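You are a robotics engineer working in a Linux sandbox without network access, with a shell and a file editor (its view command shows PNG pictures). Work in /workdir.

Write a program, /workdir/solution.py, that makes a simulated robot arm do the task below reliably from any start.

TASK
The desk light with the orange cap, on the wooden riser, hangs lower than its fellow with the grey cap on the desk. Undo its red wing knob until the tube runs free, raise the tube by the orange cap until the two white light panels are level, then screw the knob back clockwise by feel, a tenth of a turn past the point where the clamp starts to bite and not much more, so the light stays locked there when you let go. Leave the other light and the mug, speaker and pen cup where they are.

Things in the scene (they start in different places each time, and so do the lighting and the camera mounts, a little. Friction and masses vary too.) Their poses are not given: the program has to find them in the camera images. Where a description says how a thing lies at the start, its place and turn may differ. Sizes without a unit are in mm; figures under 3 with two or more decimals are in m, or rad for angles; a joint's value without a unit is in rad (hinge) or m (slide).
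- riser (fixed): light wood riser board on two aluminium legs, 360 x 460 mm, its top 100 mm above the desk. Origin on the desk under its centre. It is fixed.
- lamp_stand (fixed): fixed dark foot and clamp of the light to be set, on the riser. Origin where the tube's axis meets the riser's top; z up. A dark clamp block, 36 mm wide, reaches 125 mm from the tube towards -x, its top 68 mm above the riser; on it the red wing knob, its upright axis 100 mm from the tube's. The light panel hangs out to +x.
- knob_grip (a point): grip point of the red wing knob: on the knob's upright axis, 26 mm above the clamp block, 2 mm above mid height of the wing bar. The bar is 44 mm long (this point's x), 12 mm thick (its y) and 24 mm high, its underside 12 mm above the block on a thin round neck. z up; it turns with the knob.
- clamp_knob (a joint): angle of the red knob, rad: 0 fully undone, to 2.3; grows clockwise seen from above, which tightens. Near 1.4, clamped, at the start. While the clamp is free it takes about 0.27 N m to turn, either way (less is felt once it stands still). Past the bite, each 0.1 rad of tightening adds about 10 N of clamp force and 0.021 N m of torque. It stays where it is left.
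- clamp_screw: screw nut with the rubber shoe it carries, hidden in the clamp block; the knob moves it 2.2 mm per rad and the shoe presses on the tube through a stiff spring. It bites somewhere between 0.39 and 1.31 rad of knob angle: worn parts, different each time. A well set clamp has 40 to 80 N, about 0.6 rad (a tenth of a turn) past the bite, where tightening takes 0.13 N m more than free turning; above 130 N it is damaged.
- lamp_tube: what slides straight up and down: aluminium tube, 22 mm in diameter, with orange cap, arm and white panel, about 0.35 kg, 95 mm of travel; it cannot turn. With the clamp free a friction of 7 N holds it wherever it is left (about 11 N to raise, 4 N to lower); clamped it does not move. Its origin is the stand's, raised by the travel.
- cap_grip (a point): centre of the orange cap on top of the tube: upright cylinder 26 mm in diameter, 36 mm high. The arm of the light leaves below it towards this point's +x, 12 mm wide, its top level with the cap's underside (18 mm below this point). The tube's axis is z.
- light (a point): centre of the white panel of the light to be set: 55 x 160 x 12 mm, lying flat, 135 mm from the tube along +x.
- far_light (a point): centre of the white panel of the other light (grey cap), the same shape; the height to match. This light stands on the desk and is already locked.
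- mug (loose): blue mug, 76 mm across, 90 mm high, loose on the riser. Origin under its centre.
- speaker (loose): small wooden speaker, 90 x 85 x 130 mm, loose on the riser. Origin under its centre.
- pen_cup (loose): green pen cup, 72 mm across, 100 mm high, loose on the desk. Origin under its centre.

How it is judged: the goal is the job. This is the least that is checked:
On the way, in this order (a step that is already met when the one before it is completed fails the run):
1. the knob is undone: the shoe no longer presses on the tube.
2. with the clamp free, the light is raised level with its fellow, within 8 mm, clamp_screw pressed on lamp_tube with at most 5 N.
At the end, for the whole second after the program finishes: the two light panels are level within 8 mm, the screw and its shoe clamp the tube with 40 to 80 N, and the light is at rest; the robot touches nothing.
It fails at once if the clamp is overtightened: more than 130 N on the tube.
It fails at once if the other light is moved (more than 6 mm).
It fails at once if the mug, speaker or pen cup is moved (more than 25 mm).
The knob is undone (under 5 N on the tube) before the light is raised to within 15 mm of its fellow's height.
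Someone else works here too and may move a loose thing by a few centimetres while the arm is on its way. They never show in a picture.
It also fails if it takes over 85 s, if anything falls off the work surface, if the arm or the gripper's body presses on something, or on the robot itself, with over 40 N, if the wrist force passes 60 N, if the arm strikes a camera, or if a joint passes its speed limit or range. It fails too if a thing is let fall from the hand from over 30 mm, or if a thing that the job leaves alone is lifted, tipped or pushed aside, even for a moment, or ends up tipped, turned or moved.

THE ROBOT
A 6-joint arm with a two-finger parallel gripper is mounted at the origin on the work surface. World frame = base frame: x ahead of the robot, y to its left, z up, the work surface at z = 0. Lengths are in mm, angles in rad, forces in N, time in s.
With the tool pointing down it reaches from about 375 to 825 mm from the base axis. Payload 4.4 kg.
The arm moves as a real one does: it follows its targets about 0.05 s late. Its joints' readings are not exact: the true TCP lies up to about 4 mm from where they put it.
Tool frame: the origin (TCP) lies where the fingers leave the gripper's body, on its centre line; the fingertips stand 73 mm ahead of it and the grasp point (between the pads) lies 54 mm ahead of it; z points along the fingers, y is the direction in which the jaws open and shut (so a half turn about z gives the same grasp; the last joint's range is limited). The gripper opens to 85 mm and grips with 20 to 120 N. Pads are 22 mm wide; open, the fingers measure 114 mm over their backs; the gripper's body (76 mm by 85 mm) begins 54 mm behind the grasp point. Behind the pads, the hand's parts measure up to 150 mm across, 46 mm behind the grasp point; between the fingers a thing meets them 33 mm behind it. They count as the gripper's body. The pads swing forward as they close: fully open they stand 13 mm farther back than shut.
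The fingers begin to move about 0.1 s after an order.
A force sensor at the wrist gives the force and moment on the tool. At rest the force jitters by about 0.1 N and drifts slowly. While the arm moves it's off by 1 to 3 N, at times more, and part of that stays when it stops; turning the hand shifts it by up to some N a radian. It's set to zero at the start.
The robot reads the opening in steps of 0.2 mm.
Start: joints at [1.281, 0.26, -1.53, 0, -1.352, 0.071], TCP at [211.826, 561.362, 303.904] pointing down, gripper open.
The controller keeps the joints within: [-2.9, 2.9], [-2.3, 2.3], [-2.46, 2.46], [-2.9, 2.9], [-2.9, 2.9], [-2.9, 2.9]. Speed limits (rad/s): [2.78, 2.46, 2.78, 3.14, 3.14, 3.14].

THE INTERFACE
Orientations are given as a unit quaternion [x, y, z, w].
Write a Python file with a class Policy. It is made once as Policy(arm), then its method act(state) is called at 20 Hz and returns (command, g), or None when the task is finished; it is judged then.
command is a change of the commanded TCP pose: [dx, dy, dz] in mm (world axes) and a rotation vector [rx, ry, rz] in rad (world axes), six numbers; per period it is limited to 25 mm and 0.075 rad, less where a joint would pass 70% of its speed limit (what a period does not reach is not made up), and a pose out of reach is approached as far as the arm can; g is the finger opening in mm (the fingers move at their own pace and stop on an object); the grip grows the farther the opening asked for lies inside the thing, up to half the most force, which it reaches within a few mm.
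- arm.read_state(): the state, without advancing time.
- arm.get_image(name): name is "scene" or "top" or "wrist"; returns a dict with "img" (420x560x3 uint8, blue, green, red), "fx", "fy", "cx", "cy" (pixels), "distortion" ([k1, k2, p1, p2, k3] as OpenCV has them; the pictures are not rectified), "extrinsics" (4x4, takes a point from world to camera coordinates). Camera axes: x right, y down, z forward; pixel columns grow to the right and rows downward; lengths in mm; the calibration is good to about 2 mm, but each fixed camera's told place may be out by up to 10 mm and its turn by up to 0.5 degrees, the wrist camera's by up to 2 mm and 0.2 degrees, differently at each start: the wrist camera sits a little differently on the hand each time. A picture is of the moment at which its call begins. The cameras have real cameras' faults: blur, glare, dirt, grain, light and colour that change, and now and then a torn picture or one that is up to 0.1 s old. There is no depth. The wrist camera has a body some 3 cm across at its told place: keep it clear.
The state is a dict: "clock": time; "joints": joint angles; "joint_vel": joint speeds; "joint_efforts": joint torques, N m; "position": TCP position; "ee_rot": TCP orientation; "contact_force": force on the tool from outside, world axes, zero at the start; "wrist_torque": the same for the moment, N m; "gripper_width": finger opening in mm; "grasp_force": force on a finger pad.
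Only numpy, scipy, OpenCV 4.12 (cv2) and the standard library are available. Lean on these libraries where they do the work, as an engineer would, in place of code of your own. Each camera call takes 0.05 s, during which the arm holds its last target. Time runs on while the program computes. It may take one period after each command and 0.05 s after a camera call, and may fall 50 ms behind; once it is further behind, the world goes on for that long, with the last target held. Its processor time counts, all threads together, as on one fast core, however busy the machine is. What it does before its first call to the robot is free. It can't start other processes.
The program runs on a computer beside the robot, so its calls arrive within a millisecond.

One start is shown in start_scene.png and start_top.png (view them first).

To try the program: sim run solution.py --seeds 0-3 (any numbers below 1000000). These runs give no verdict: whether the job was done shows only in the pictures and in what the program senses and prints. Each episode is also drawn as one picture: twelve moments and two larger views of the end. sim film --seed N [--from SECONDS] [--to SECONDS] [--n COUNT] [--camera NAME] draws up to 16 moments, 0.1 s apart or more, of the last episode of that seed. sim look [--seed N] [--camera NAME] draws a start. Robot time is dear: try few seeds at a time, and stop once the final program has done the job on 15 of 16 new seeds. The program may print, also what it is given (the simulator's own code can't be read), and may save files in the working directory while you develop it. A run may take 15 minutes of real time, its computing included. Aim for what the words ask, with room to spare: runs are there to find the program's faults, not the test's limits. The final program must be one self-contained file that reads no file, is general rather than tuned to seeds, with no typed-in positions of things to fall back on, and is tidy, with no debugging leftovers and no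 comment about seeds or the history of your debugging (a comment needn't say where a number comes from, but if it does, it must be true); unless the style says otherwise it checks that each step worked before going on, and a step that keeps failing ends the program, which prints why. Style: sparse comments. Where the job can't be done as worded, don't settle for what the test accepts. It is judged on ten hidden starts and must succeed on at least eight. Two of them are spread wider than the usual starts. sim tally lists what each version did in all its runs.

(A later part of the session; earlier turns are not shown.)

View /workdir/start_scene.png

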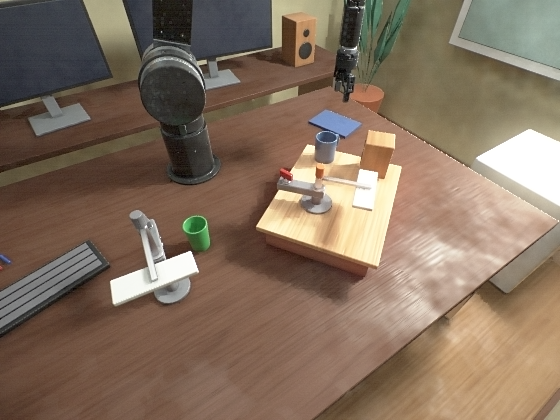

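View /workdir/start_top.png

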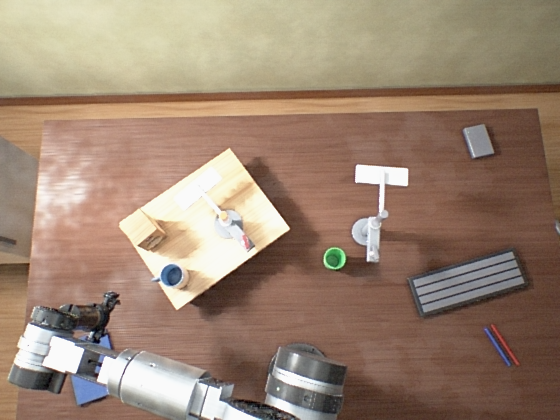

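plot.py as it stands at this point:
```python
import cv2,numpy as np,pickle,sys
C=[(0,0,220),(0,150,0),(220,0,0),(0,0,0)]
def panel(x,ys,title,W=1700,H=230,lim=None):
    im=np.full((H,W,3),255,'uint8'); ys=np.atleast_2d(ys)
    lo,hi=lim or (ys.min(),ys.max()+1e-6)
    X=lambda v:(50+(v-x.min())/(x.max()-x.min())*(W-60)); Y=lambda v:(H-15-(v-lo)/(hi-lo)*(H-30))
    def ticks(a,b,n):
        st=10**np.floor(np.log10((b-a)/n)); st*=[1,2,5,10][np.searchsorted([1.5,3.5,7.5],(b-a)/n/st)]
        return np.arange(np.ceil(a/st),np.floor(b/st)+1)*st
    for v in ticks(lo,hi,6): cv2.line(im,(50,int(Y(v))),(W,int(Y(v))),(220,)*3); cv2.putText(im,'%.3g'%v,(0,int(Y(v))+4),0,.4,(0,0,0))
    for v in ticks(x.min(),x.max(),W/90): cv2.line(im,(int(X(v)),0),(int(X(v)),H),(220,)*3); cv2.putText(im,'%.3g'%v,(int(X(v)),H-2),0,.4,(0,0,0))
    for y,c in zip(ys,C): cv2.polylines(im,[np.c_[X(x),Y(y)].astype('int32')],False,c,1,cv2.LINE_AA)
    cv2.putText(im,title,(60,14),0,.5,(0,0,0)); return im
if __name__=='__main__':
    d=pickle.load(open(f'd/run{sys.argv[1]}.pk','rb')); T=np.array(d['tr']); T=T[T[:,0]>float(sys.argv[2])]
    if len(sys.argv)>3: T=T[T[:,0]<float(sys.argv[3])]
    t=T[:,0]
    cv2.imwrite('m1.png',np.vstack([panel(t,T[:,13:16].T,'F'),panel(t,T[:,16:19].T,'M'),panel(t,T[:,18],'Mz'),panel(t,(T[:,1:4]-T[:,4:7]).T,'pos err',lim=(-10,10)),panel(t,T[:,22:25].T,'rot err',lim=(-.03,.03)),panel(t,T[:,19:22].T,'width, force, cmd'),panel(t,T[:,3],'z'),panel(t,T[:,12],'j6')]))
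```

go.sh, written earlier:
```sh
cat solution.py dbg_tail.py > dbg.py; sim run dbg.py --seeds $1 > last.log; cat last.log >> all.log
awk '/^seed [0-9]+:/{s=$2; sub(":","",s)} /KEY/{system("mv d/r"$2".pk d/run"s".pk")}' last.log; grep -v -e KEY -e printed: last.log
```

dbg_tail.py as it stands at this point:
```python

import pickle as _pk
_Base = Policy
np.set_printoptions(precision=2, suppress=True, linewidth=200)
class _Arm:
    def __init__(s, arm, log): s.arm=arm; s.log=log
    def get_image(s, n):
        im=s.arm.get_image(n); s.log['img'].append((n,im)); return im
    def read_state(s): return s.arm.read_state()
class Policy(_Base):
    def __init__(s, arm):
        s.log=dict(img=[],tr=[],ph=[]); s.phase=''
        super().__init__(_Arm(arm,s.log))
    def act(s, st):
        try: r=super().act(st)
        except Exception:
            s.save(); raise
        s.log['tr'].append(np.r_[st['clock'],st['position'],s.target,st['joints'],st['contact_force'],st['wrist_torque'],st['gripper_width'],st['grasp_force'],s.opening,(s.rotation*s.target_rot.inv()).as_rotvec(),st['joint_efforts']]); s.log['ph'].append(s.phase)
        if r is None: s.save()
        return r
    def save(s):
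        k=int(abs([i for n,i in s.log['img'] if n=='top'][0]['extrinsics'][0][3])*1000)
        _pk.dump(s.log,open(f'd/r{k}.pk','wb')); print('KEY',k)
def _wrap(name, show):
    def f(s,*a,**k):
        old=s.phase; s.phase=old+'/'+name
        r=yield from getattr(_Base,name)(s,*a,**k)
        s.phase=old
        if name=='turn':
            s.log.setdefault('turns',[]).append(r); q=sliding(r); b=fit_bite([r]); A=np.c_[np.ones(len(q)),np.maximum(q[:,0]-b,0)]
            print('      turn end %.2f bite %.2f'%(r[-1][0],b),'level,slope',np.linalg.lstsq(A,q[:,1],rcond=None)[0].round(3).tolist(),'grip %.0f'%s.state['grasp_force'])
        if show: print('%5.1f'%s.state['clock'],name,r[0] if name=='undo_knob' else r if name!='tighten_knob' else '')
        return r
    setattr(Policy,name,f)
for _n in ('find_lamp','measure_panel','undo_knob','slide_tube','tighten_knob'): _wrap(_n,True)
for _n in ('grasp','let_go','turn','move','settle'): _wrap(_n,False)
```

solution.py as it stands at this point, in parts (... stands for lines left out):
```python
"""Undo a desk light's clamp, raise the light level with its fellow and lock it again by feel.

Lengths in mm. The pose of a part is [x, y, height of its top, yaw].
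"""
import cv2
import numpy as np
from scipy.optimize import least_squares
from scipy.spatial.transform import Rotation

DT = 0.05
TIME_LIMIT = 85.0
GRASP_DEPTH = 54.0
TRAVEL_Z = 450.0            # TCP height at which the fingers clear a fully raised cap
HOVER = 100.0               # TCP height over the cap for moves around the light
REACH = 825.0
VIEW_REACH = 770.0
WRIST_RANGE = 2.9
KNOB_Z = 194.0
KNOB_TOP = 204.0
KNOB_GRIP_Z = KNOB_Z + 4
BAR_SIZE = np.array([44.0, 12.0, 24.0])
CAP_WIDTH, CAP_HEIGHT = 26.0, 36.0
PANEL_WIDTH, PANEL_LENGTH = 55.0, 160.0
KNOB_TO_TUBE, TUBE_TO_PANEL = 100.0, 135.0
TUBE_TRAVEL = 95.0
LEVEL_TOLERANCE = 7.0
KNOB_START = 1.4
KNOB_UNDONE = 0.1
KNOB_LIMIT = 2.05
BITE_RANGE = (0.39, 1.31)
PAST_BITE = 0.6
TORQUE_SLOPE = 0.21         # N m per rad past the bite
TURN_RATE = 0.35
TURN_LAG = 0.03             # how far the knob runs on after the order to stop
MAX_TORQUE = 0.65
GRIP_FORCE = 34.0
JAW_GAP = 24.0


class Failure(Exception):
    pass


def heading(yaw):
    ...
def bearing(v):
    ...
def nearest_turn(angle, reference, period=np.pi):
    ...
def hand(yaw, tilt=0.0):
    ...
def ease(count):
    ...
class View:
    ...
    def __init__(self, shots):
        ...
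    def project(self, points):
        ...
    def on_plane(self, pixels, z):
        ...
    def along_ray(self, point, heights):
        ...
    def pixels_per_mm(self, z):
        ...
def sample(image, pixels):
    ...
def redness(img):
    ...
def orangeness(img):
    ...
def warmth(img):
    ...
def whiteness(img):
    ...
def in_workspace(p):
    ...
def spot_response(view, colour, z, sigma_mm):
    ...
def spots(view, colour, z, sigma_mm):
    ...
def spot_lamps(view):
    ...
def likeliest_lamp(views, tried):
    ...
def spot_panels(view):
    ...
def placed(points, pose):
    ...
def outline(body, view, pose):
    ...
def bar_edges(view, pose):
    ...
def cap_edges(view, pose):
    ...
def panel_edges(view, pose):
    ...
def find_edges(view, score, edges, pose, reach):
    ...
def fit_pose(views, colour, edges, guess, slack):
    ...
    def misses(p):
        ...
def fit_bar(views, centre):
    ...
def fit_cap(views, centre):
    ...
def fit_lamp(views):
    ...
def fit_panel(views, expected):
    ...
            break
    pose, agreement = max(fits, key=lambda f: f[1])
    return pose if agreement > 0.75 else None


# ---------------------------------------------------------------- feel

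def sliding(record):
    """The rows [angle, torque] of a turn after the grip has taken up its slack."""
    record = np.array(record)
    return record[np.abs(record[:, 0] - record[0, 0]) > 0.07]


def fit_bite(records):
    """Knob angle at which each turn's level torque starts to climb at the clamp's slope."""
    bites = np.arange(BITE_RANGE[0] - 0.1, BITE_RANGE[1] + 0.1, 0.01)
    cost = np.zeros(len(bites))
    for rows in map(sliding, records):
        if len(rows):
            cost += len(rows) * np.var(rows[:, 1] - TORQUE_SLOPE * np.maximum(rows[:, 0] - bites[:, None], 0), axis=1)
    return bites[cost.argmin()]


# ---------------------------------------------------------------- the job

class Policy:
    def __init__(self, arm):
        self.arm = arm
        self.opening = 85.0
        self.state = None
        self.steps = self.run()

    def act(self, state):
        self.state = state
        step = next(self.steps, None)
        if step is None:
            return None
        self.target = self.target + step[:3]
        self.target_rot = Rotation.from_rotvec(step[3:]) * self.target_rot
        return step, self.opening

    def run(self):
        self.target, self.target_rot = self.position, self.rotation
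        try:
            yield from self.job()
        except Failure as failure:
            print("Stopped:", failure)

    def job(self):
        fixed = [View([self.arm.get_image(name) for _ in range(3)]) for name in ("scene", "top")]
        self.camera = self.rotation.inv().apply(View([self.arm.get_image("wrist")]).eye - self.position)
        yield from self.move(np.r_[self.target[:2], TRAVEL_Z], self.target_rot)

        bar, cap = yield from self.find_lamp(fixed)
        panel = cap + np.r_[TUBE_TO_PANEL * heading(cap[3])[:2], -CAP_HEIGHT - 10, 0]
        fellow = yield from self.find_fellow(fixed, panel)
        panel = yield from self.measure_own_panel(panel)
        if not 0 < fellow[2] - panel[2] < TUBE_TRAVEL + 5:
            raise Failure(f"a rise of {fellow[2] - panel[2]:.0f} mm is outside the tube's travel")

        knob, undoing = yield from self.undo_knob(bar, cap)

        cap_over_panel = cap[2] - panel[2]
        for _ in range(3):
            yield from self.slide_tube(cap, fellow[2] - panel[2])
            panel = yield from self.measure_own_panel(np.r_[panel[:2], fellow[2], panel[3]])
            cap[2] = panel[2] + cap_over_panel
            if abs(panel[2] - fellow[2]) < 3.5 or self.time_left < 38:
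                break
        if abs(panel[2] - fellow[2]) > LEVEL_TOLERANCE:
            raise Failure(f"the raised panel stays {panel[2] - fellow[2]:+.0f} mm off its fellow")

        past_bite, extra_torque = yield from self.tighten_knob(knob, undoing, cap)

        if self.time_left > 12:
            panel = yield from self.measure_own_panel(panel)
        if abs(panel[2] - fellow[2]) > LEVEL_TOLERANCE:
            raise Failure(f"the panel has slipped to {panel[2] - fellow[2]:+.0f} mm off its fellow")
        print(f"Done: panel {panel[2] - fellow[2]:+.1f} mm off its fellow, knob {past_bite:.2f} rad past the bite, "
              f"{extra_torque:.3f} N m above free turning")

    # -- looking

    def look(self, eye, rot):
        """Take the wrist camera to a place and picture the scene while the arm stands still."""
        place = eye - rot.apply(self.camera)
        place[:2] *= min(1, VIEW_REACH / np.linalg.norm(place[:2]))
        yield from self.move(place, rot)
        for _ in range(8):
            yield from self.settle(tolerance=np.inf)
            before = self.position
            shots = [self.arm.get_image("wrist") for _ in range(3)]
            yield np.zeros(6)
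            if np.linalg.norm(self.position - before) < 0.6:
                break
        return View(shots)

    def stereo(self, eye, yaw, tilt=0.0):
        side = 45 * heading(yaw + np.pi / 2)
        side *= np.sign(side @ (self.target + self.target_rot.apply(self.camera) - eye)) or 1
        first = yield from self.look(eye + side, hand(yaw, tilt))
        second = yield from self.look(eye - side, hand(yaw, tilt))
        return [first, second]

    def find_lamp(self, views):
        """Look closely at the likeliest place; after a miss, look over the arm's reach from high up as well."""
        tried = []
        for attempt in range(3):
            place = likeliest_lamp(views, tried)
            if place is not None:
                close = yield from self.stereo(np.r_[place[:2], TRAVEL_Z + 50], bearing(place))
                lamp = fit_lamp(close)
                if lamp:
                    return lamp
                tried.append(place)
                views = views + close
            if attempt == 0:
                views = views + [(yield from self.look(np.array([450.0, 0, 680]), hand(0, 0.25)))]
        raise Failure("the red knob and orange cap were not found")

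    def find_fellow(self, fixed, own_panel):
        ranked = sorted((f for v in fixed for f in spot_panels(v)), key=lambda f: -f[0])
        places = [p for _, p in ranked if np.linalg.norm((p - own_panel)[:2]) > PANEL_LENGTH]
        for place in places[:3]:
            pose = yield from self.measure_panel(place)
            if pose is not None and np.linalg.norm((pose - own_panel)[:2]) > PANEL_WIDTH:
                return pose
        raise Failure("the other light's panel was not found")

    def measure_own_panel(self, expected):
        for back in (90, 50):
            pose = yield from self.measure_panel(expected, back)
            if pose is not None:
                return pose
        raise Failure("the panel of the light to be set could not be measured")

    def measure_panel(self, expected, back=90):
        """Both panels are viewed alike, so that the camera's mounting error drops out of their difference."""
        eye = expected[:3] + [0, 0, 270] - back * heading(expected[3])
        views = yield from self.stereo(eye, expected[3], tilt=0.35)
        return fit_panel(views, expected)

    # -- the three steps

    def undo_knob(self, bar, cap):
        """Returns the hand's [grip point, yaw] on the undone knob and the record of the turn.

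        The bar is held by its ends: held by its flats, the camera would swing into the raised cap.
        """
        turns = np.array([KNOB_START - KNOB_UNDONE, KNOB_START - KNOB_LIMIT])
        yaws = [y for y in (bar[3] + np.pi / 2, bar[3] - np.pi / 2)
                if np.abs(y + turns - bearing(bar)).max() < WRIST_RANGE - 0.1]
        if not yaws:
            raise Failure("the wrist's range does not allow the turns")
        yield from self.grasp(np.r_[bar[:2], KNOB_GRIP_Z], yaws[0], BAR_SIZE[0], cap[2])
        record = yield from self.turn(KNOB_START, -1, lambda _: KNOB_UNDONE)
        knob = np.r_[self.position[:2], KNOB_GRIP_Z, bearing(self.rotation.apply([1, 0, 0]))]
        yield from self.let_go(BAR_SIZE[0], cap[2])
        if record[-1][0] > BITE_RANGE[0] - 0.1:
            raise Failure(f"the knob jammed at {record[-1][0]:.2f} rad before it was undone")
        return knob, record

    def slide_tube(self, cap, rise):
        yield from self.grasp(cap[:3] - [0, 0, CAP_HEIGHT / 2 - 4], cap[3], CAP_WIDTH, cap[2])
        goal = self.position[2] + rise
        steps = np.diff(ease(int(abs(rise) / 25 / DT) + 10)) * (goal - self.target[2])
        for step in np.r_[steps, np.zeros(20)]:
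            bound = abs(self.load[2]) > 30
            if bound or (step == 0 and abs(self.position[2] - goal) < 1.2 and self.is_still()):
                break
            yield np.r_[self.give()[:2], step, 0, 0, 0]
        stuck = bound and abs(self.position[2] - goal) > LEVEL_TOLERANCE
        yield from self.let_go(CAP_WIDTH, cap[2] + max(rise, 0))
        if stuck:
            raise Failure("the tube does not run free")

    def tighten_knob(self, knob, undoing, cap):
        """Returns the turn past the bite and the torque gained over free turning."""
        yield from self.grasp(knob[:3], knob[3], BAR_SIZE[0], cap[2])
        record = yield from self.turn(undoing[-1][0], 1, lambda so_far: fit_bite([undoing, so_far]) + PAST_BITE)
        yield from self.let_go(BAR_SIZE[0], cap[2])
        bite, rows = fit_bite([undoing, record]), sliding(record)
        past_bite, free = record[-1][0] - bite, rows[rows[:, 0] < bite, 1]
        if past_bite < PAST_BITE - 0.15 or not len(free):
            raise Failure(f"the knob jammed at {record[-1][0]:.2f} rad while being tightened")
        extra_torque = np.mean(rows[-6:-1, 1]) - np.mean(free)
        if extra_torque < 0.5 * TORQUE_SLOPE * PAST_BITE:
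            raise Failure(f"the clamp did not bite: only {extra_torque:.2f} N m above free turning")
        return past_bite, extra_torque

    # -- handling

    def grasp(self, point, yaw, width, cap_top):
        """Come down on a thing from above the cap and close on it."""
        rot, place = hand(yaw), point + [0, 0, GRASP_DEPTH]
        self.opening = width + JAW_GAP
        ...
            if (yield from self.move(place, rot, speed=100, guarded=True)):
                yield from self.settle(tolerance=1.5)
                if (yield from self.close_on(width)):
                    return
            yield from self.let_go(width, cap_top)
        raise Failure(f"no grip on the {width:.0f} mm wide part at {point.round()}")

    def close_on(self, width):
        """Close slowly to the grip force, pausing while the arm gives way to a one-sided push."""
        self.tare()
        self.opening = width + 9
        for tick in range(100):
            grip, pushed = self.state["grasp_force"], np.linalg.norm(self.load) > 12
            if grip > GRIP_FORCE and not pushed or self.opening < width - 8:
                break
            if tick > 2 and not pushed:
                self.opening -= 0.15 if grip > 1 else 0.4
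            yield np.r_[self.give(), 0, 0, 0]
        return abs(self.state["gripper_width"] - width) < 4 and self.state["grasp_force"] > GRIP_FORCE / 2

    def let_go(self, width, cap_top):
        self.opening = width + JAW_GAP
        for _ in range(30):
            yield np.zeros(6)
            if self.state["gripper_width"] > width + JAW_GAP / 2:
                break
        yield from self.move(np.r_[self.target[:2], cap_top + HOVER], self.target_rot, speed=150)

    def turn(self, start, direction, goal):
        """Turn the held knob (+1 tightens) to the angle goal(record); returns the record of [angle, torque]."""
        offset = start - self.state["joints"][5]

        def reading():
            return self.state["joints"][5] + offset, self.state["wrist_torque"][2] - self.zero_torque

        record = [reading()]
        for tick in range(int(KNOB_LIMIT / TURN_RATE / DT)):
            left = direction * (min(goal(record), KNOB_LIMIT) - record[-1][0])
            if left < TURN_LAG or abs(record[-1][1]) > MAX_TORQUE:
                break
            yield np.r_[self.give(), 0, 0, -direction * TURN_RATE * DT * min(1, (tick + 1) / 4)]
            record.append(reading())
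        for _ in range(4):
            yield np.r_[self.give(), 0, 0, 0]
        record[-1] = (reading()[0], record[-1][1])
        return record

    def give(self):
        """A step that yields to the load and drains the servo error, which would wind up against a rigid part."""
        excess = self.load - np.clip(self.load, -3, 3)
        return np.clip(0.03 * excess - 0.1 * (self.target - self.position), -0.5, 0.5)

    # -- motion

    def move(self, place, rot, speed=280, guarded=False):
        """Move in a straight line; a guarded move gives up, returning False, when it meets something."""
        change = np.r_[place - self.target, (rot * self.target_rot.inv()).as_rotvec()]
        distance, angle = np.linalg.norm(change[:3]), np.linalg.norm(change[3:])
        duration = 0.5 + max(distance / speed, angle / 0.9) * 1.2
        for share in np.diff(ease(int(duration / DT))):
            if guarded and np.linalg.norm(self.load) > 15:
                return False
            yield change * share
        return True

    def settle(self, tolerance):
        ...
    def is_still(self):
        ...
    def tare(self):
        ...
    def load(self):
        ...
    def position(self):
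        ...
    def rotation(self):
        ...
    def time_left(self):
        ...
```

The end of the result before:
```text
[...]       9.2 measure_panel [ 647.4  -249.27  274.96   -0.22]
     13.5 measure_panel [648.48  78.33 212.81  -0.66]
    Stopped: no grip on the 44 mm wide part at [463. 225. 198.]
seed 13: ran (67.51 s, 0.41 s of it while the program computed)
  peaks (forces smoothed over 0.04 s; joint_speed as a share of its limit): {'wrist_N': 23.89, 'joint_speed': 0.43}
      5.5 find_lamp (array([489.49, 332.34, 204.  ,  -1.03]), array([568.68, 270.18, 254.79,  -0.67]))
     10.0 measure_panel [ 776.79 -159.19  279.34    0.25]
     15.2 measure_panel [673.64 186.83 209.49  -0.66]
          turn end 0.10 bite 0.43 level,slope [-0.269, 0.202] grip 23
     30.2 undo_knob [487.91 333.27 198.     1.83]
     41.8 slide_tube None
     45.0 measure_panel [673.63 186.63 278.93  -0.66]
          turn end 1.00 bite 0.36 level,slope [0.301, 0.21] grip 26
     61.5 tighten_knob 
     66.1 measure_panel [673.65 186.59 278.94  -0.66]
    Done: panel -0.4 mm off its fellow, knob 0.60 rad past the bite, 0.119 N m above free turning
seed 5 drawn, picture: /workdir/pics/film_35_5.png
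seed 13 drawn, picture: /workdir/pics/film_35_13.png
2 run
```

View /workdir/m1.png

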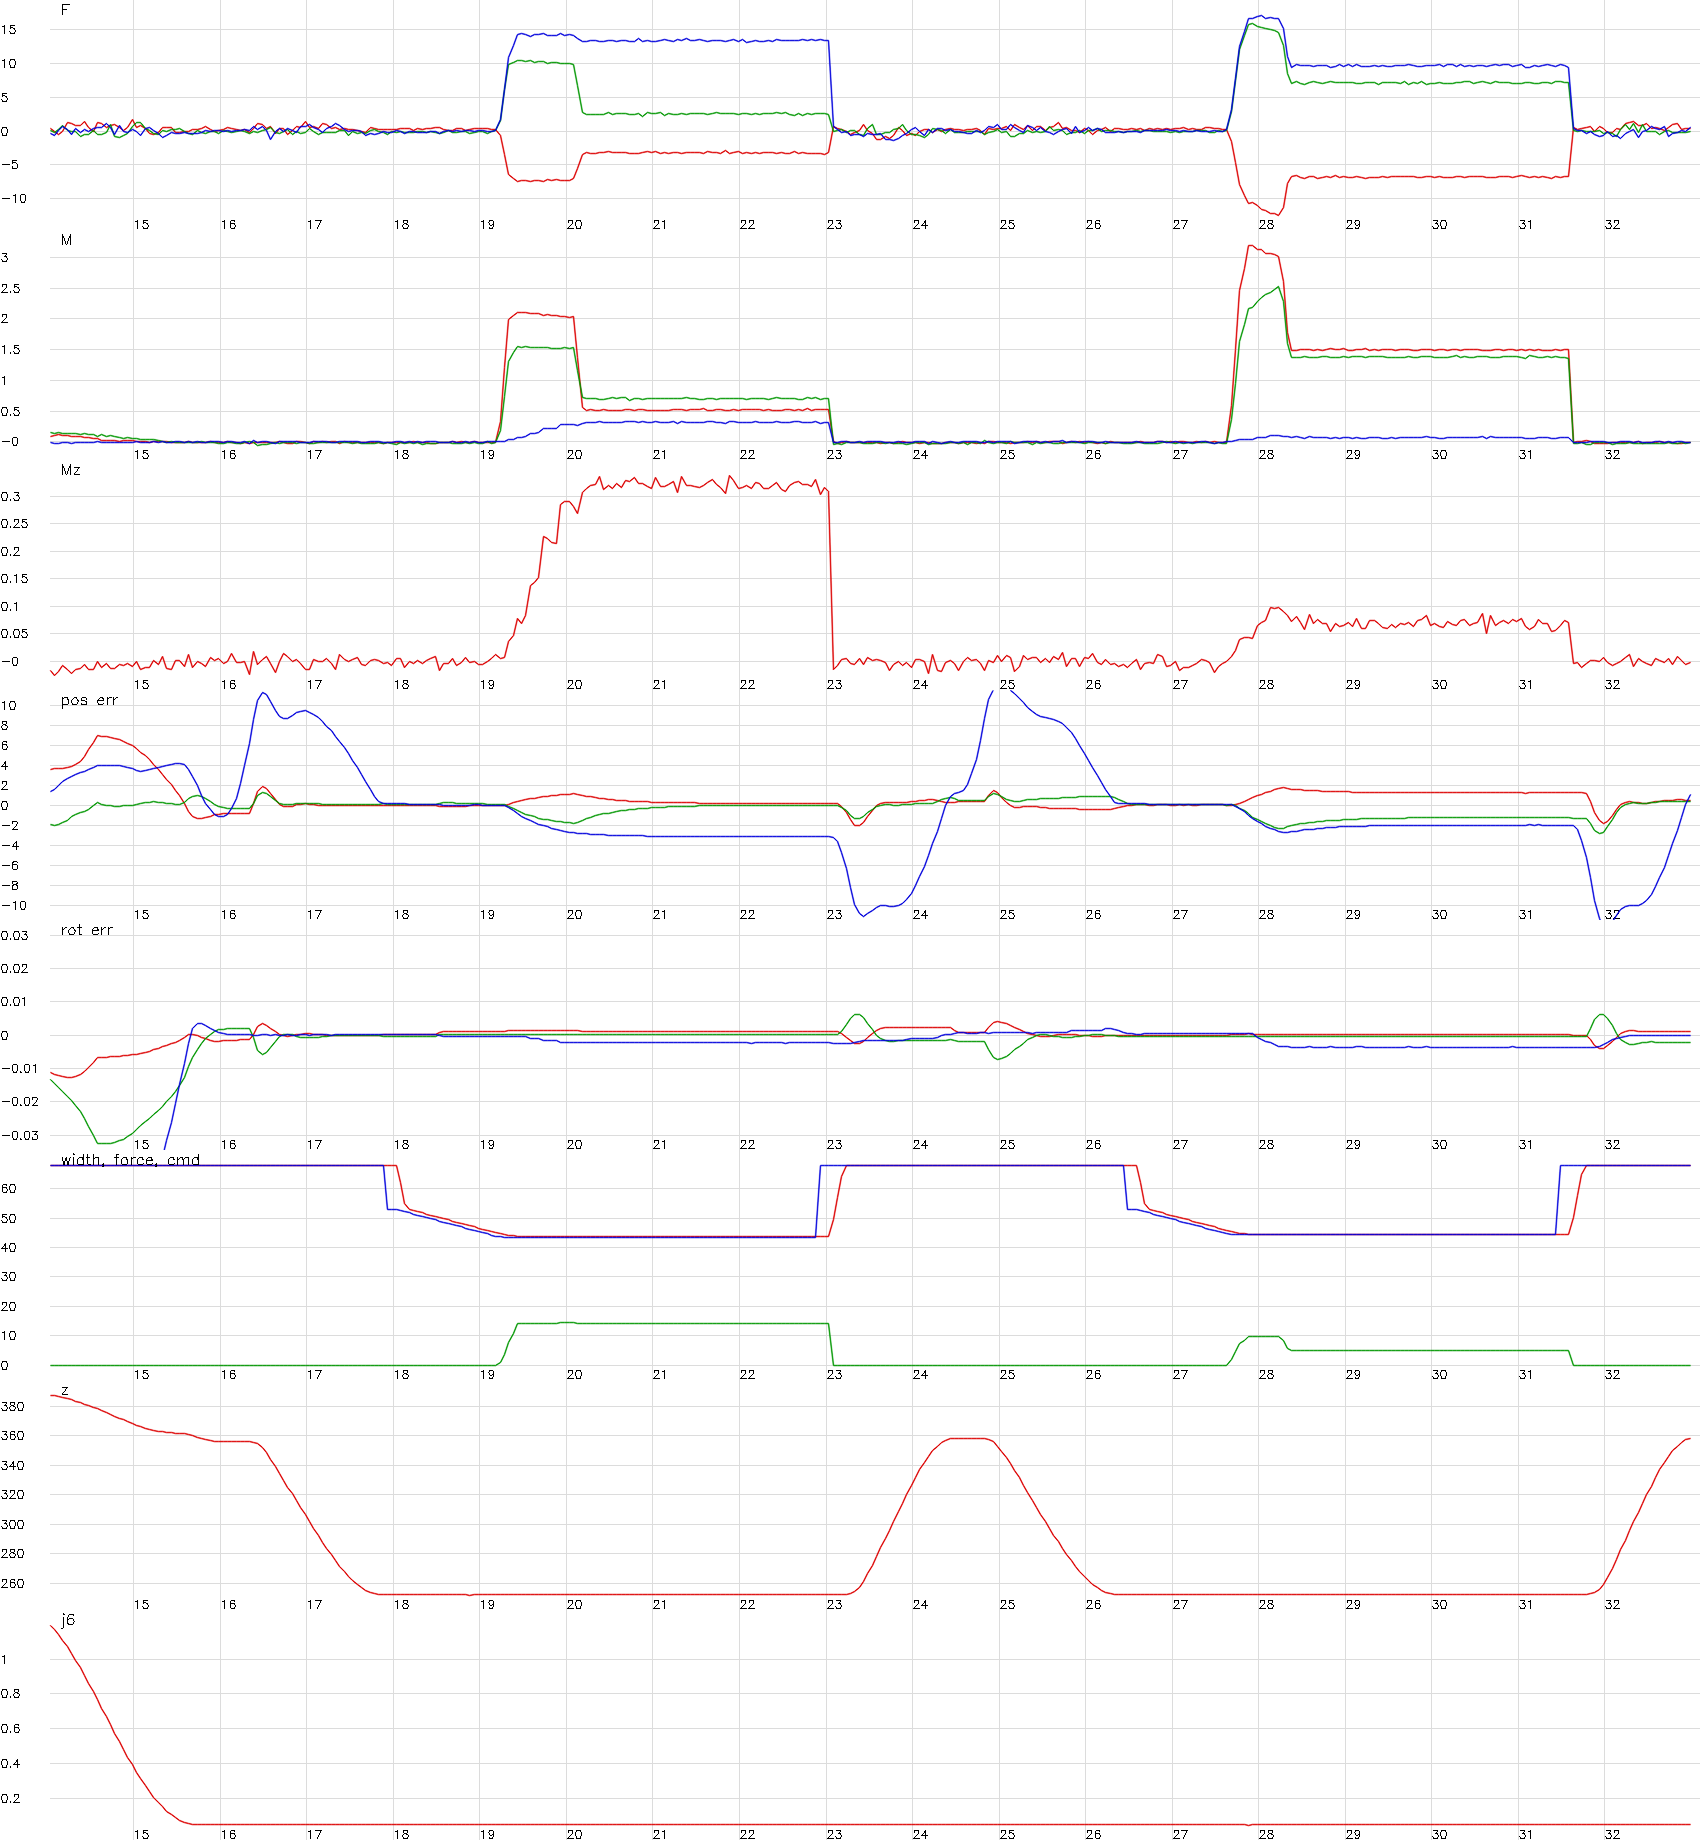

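```bash
cd /workdir; python3 plot.py 13 18 62
```

View /workdir/m1.png

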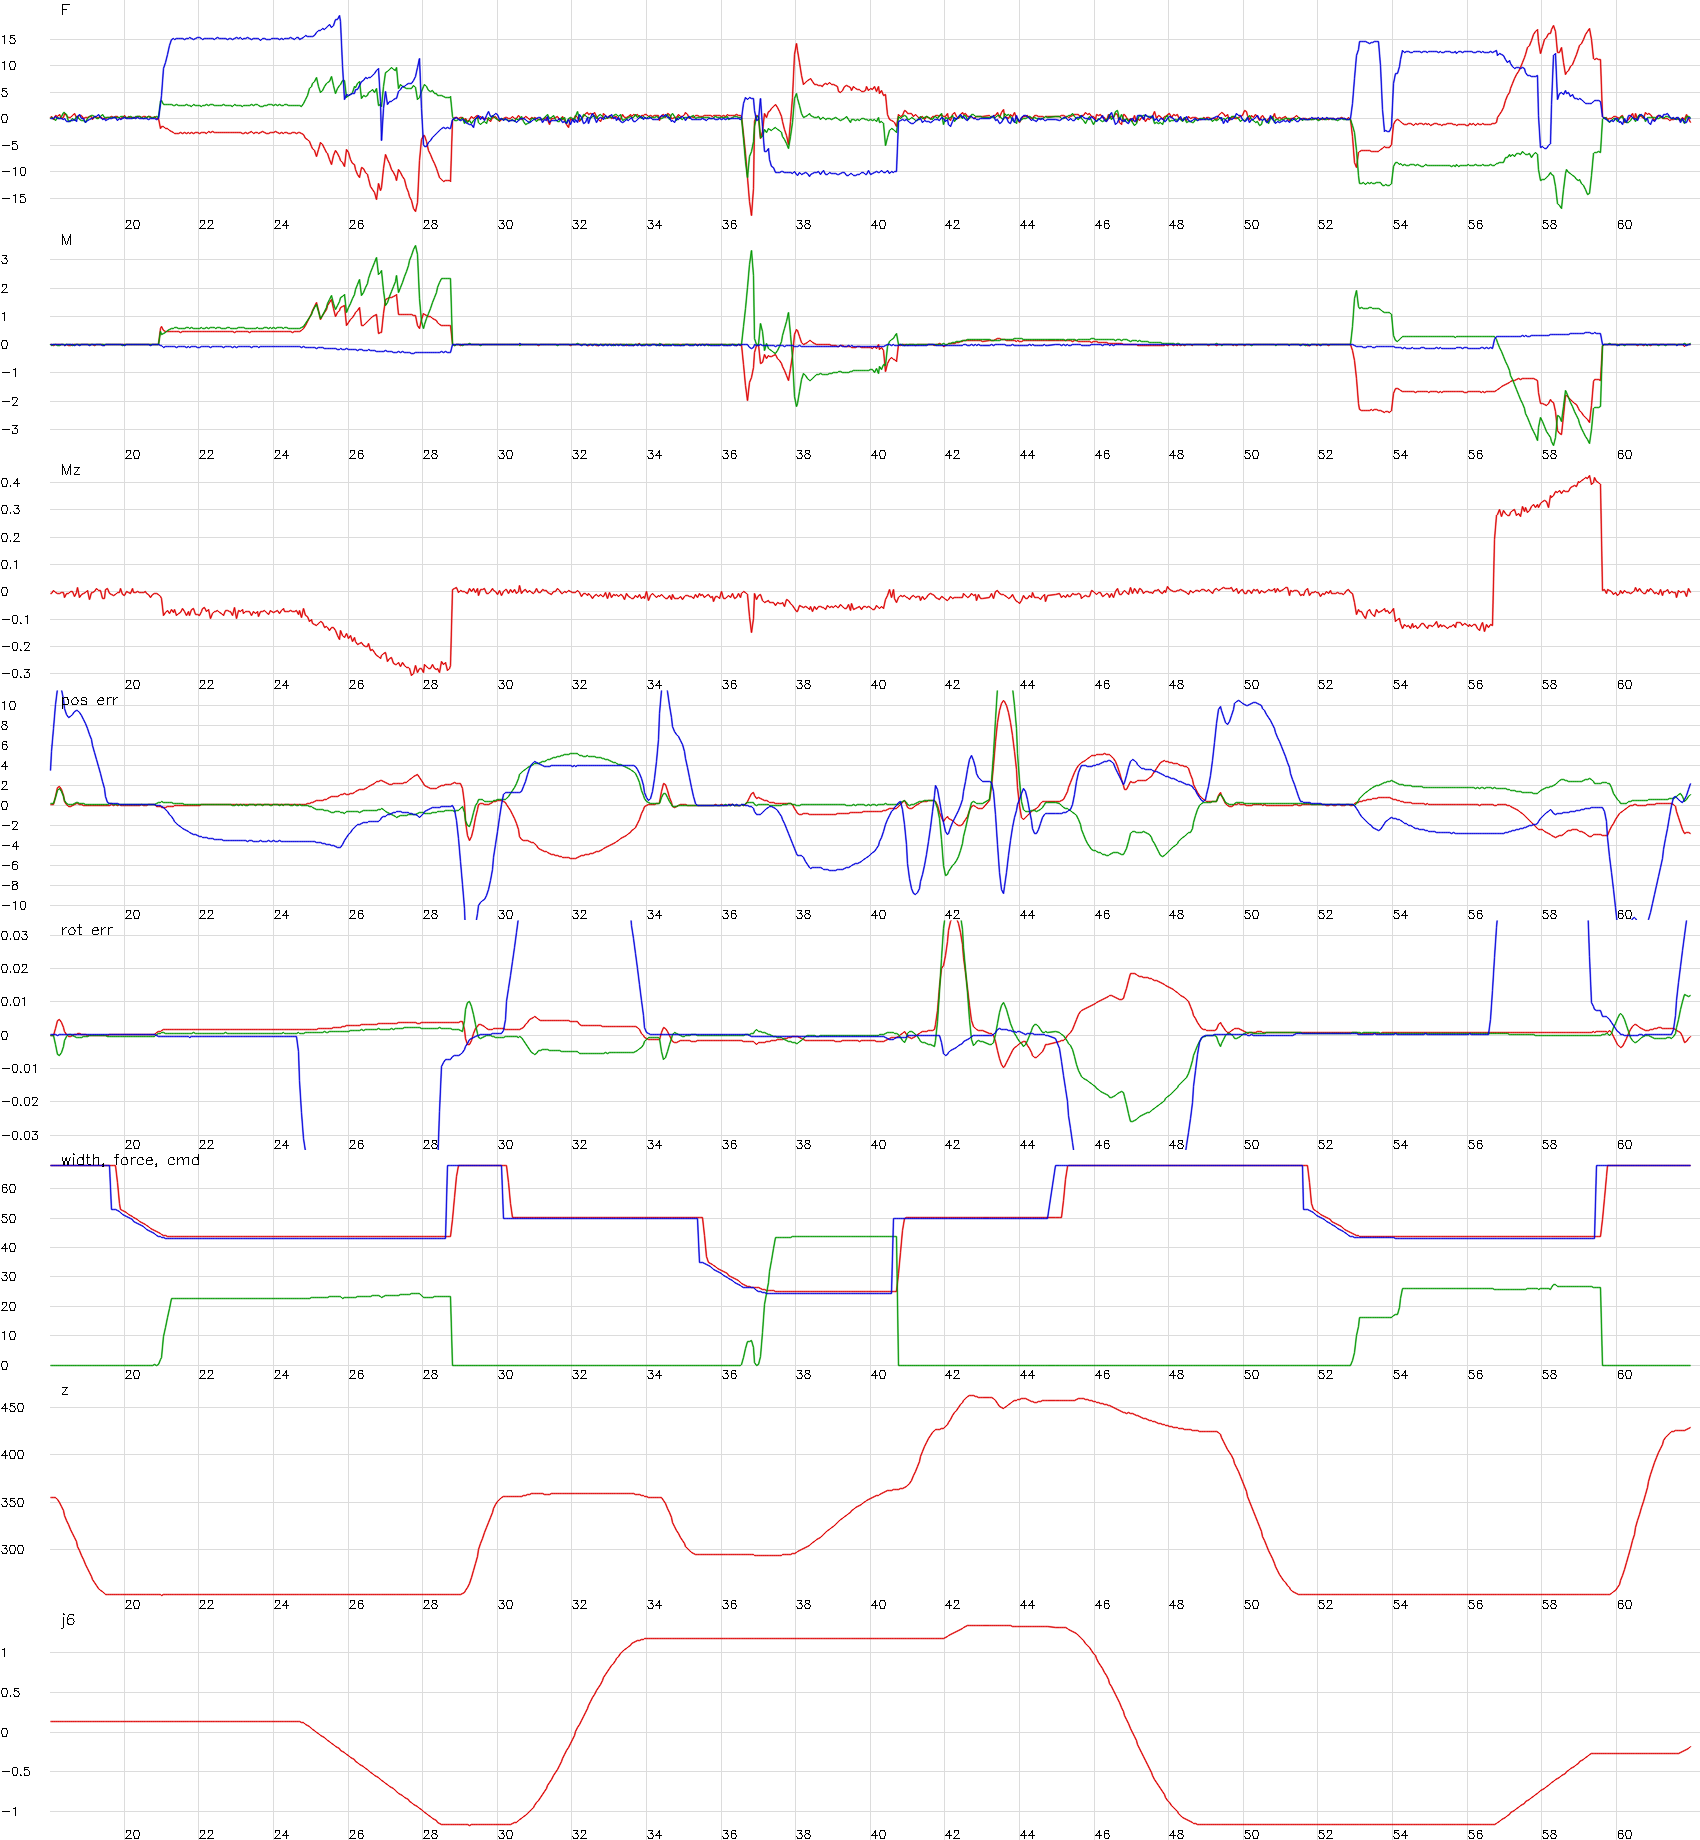

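```bash
cd /workdir; cat > ax.py <<'E'
import pickle,numpy as np,sys
from solution import *
np.set_printoptions(precision=3,suppress=True,linewidth=220)
for s in sys.argv[1:]:
    d=pickle.load(open(f'd/run{s}.pk','rb'));T=np.array(d['tr']);ph=np.array(d['ph'])
    off=None
    for name in('/undo_knob/turn','/tighten_knob/turn'):
        S=T[ph==name]; yaw=S[:,7]-S[:,12]
        if off is None: off=1.4-S[0,12]
        if s=='8' and 'tight' in name: off=.1-S[0,12]
        dd=np.c_[-np.sin(yaw),np.cos(yaw)];p=S[:,1:3];F=S[:,13:15]
        A=np.c_[dd,-(F*dd).sum(1)];b=(p*dd).sum(1)
        x=np.linalg.lstsq(A,b,rcond=None)[0]
        x2=np.linalg.lstsq(dd,b+0.05*(F*dd).sum(1),rcond=None)[0]
        r=p-x[:2]; M=S[:,18]+(r[:,0]*F[:,1]-r[:,1]*F[:,0])/1000
        print(s,name,'axis',x,'fixed k',x2,'res',(A@x-b).std().round(3),'p0',p[0],'p1',p[-1],'bite',fit_bite([np.c_[S[:,12]+off,S[:,18]][:-4]]).round(2),fit_bite([np.c_[S[:,12]+off,M][:-4]]).round(2))
E
python3 ax.py 8 13
```

```text
8 /undo_knob/turn axis [461.333 154.406   0.025] fixed k [461.43  154.592] res 0.017 p0 [461.675 154.329] p1 [461.731 154.877] bite 1.17 1.15
8 /tighten_knob/turn axis [461.308 154.471   0.012] fixed k [461.334 154.324] res 0.008 p0 [461.131 154.417] p1 [461.283 154.504] bite 1.21 1.2
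13 /undo_knob/turn axis [488.022 332.277   0.019] fixed k [487.691 332.346] res 0.027 p0 [489.143 332.89 ] p1 [487.897 333.267] bite 0.44 0.42
13 /tighten_knob/turn axis [487.925 332.351   0.015] fixed k [488.229 331.531] res 0.011 p0 [487.652 333.537] p1 [488.438 333.324] bite 0.37 0.43
```

```bash
cd /workdir; python3 - <<'E'
s=open('solution.py').read()
def between(a,b,new):
    global s
    i=s.index(a); j=s.index(b,i); s=s[:i]+new+s[j:]
def rep(a,b):
    global s
    assert s.count(a)==1,a
    s=s.replace(a,b)
between("def sliding","# ---------------------------------------------------------------- the job",'''Reading = namedtuple("Reading", "angle torque place load jaws")


def fit_axis(record):
    """The knob's axis: the jaws keep it midway between them all through a turn, but for their flex."""
    r = Reading(*map(np.array, zip(*record)))
    rows = np.vstack([np.c_[r.jaws, -np.sum(r.load * r.jaws, axis=1)], [0, 0, 10]])
    return np.linalg.lstsq(rows, np.r_[np.sum(r.place * r.jaws, axis=1), 10 * JAW_FLEX], rcond=None)[0][:2]


def torque_curve(record, axis):
    """Angles and torques about the knob's axis, once the grip has taken up its slack."""
    r = Reading(*map(np.array, zip(*record)))
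    lever = (r.place - axis) / 1000
    torques = r.torque + lever[:, 0] * r.load[:, 1] - lever[:, 1] * r.load[:, 0]
    sliding = np.abs(r.angle - r.angle[0]) > 0.07
    return r.angle[sliding], torques[sliding]


def fit_bite(curves):
    """Knob angle at which each curve's level torque starts to climb at the clamp's slope."""
    bites = np.arange(BITE_RANGE[0] - 0.1, BITE_RANGE[1] + 0.1, 0.01)
    cost = sum(len(angles) * np.var(torques - TORQUE_SLOPE * np.maximum(angles - bites[:, None], 0), axis=1)
               for angles, torques in curves if len(angles))
    return bites[cost.argmin()]


''')
rep("import cv2\n","from collections import namedtuple\n\nimport cv2\n")
rep("GRIP_FORCE = 34.0\n","GRIP_FORCE = 30.0\nJAW_FLEX = 0.02             # mm per N of side load\n")
rep('''        """Returns the hand's [grip point, yaw] on the undone knob and the record of the turn.
''','''        """Returns the record of the turn and the hand's yaw on the undone knob.
''')
between("        record = yield from self.turn(KNOB_START","    def slide_tube",'''        record = yield from self.turn(KNOB_START, -1, lambda _: KNOB_UNDONE)
        yaw = bearing(self.rotation.apply([1, 0, 0]))
        yield from self.let_go(BAR_SIZE[0], cap[2])
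        if record[-1].angle > BITE_RANGE[0] - 0.1:
            raise Failure(f"the knob jammed at {record[-1].angle:.2f} rad before it was undone")
        return record, yaw

''')
between("    def tighten_knob","    # -- handling",'''    def tighten_knob(self, undoing, yaw, cap):
        """Returns the turn past the bite and the torque gained over free turning."""
        axis = fit_axis(undoing)
        undoing_curve = torque_curve(undoing, axis)

        def bite(record):
            return fit_bite([undoing_curve, torque_curve(record, axis)])

        yield from self.grasp(np.r_[axis, KNOB_GRIP_Z], yaw, BAR_SIZE[0], cap[2])
        record = yield from self.turn(undoing[-1].angle, 1, lambda so_far: bite(so_far) + PAST_BITE)
        yield from self.let_go(BAR_SIZE[0], cap[2])
        past_bite = record[-1].angle - bite(record)
        if past_bite < PAST_BITE - 0.15:
            raise Failure(f"the knob jammed at {record[-1].angle:.2f} rad while being tightened")
        angles, torques = torque_curve(record, axis)
        extra_torque = torques[-6:].mean() - torques[angles < max(bite(record), angles[5])].mean()
        if extra_torque < 0.5 * TORQUE_SLOPE * PAST_BITE:
            raise Failure(f"the clamp did not bite: only {extra_torque:.2f} N m above free turning")
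        return past_bite, extra_torque

''')
rep("knob, undoing = yield","undoing, knob_yaw = yield")
rep("tighten_knob(knob, undoing, cap)","tighten_knob(undoing, knob_yaw, cap)")
between("    def close_on","    def let_go",'''    def close_on(self, width):
        """Close to the grip force, slowing down while the arm gives way to a one-sided push."""
        self.tare()
        self.opening = width + 9
        for _ in range(120):
            grip = self.state["grasp_force"]
            if grip > GRIP_FORCE or self.opening < width - 8:
                break
            self.opening -= (0.12 if grip > 1 else 0.35) * np.clip((30 - np.linalg.norm(self.load)) / 15, 0, 1)
            yield np.r_[self.give(), 0, 0, 0]
        for _ in range(4):
            yield np.r_[self.give(), 0, 0, 0]
        return abs(self.state["gripper_width"] - width) < 4 and self.state["grasp_force"] > GRIP_FORCE / 2

''')
between("    def turn(","    def give",'''    def turn(self, start, direction, goal):
        """Turn the held knob (+1 tightens) to the angle goal(record); returns the record of readings."""
        offset = start - self.state["joints"][5]

        def reading():
            return Reading(self.state["joints"][5] + offset, self.state["wrist_torque"][2] - self.zero_torque,
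                           self.position[:2], self.load[:2], self.rotation.apply([0, 1, 0])[:2])

        record = [reading()]
        for tick in range(int(KNOB_LIMIT / TURN_RATE / DT) + 10):
            left = direction * (min(goal(record), KNOB_LIMIT) - record[-1].angle)
            if left < TURN_LAG or abs(record[-1].torque) > MAX_TORQUE:
                break
            yield np.r_[self.give(), 0, 0, -direction * TURN_RATE * DT * min(1, (tick + 1) / 4)]
            record.append(reading())
        for _ in range(4):
            yield np.r_[self.give(), 0, 0, 0]
        record[-1] = record[-1]._replace(angle=reading().angle)
        return record

''')
rep("duration = 0.5 + max(distance / speed, angle / 0.9) * 1.2","duration = 0.5 + max(1.2 * distance / speed, angle / 1.0)")
open('solution.py','w').write(s)
s=open('dbg_tail.py').read()
i=s.index("            s.log.setdefault"); j=s.index("        return r\n    setattr")
s=s[:i]+"""            ax=fit_axis(r); a,t=torque_curve(r,ax); b=fit_bite([(a,t)]); A=np.c_[np.ones(len(a)),np.maximum(a-b,0)]
            print('      turn end %.2f bite %.2f'%(r[-1][0],b),'level,slope',np.linalg.lstsq(A,t,rcond=None)[0].round(3).tolist(),'grip %.0f'%s.state['grasp_force'],'ecc',(ax-r[0].place).round(1),'j6 %.2f'%s.state['joints'][5])
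        if show and name in('find_lamp','measure_panel'): print('%5.1f'%s.state['clock'],name,r)
"""+s[j:]
open('dbg_tail.py','w').write(s)
E
sh go.sh 5,11,12,16
```

```text
seed 5: ran (56.18 s, 0.47 s of it while the program computed)
  peaks (forces smoothed over 0.04 s; joint_speed as a share of its limit): {'wrist_N': 23.47, 'joint_speed': 0.38}
      5.6 find_lamp (array([463.47, 224.67, 204.  ,  -1.08]), array([542.61, 162.77, 257.01,  -0.66]))
      9.2 measure_panel [ 647.4  -249.27  274.96   -0.22]
     13.5 measure_panel [648.48  78.33 212.81  -0.66]
          turn end 0.10 bite 0.54 level,slope [-0.26, 0.2] grip 36 ecc [-2.5 -1.3] j6 -1.25
     41.3 measure_panel [648.55  78.22 271.02  -0.66]
     54.8 measure_panel [648.57  78.24 267.55  -0.66]
    Stopped: the raised panel stays -7 mm off its fellow
seed 11: ran (60.15 s, 0.4 s of it while the program computed)
  peaks (forces smoothed over 0.04 s; joint_speed as a share of its limit): {'wrist_N': 22.15, 'joint_speed': 0.42}
      5.2 find_lamp (array([338.32, 303.2 , 204.  ,  -0.63]), array([436.91, 282.2 , 256.59,  -0.21]))
     10.1 measure_panel [ 685.41 -277.9   273.84    0.01]
     15.4 measure_panel [568.5  255.01 209.82  -0.21]
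          turn end 0.11 bite 0.77 level,slope [-0.291, 0.208] grip 37 ecc [0.4 0.4] j6 -1.41
     41.1 measure_panel [568.67 254.88 274.42  -0.21]
          turn end 1.36 bite 0.76 level,slope [0.268, 0.21] grip 36 ecc [ 0.1 -0.2] j6 -0.16
     58.8 measure_panel [568.64 254.92 274.35  -0.21]
    Done: panel +0.5 mm off its fellow, knob 0.59 rad past the bite, 0.116 N m above free turning
seed 12: ran (73.5 s, 0.45 s of it while the program computed)
  peaks (forces smoothed over 0.04 s; joint_speed as a share of its limit): {'wrist_N': 22.22, 'joint_speed': 0.43}
      5.2 find_lamp (array([337.02, 308.73, 204.  ,  -0.77]), array([428.98, 269.33, 258.82,  -0.4 ]))
     10.3 measure_panel [ 694.44 -386.28  259.99    0.03]
     15.9 measure_panel [553.7  215.52 213.9   -0.41]
          turn end 0.10 bite 0.48 level,slope [-0.267, 0.211] grip 37 ecc [-1.2 -1.3] j6 -1.26
     42.4 measure_panel [553.69 215.51 255.27  -0.41]
     55.3 measure_panel [553.66 215.5  259.69  -0.41]
          turn end 1.07 bite 0.46 level,slope [0.274, 0.216] grip 36 ecc [ 0.1 -0.2] j6 -0.29
     72.1 measure_panel [553.63 215.5  259.66  -0.41]
    Done: panel -0.3 mm off its fellow, knob 0.60 rad past the bite, 0.121 N m above free turning
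seed 16: ran (59.57 s, 0.37 s of it while the program computed)
  peaks (forces smoothed over 0.04 s; joint_speed as a share of its limit): {'wrist_N': 23.95, 'joint_speed': 0.41}
      6.1 find_lamp (array([464.18,  96.84, 204.  ,  -0.55]), array([563.32,  81.47, 252.03,  -0.15]))
     10.1 measure_panel [ 568.78 -178.62  269.07    0.15]
     15.1 measure_panel [696.48  60.77 205.95  -0.16]
          turn end 0.10 bite 1.00 level,slope [-0.264, 0.197] grip 38 ecc [-0.2 -0.6] j6 -2.04
     40.4 measure_panel [696.42  60.57 269.05  -0.16]
          turn end 1.59 bite 1.00 level,slope [0.269, 0.209] grip 38 ecc [ 0.2 -0.2] j6 -0.54
     58.2 measure_panel [696.41  60.66 269.01  -0.16]
    Done: panel -0.1 mm off its fellow, knob 0.59 rad past the bite, 0.109 N m above free turning
seed 5 drawn, picture: /workdir/pics/film_39_5.png
seed 11 drawn, picture: /workdir/pics/film_39_11.png
seed 12 drawn, picture: /workdir/pics/film_39_12.png
seed 16 drawn, picture: /workdir/pics/film_39_16.png
4 run
```

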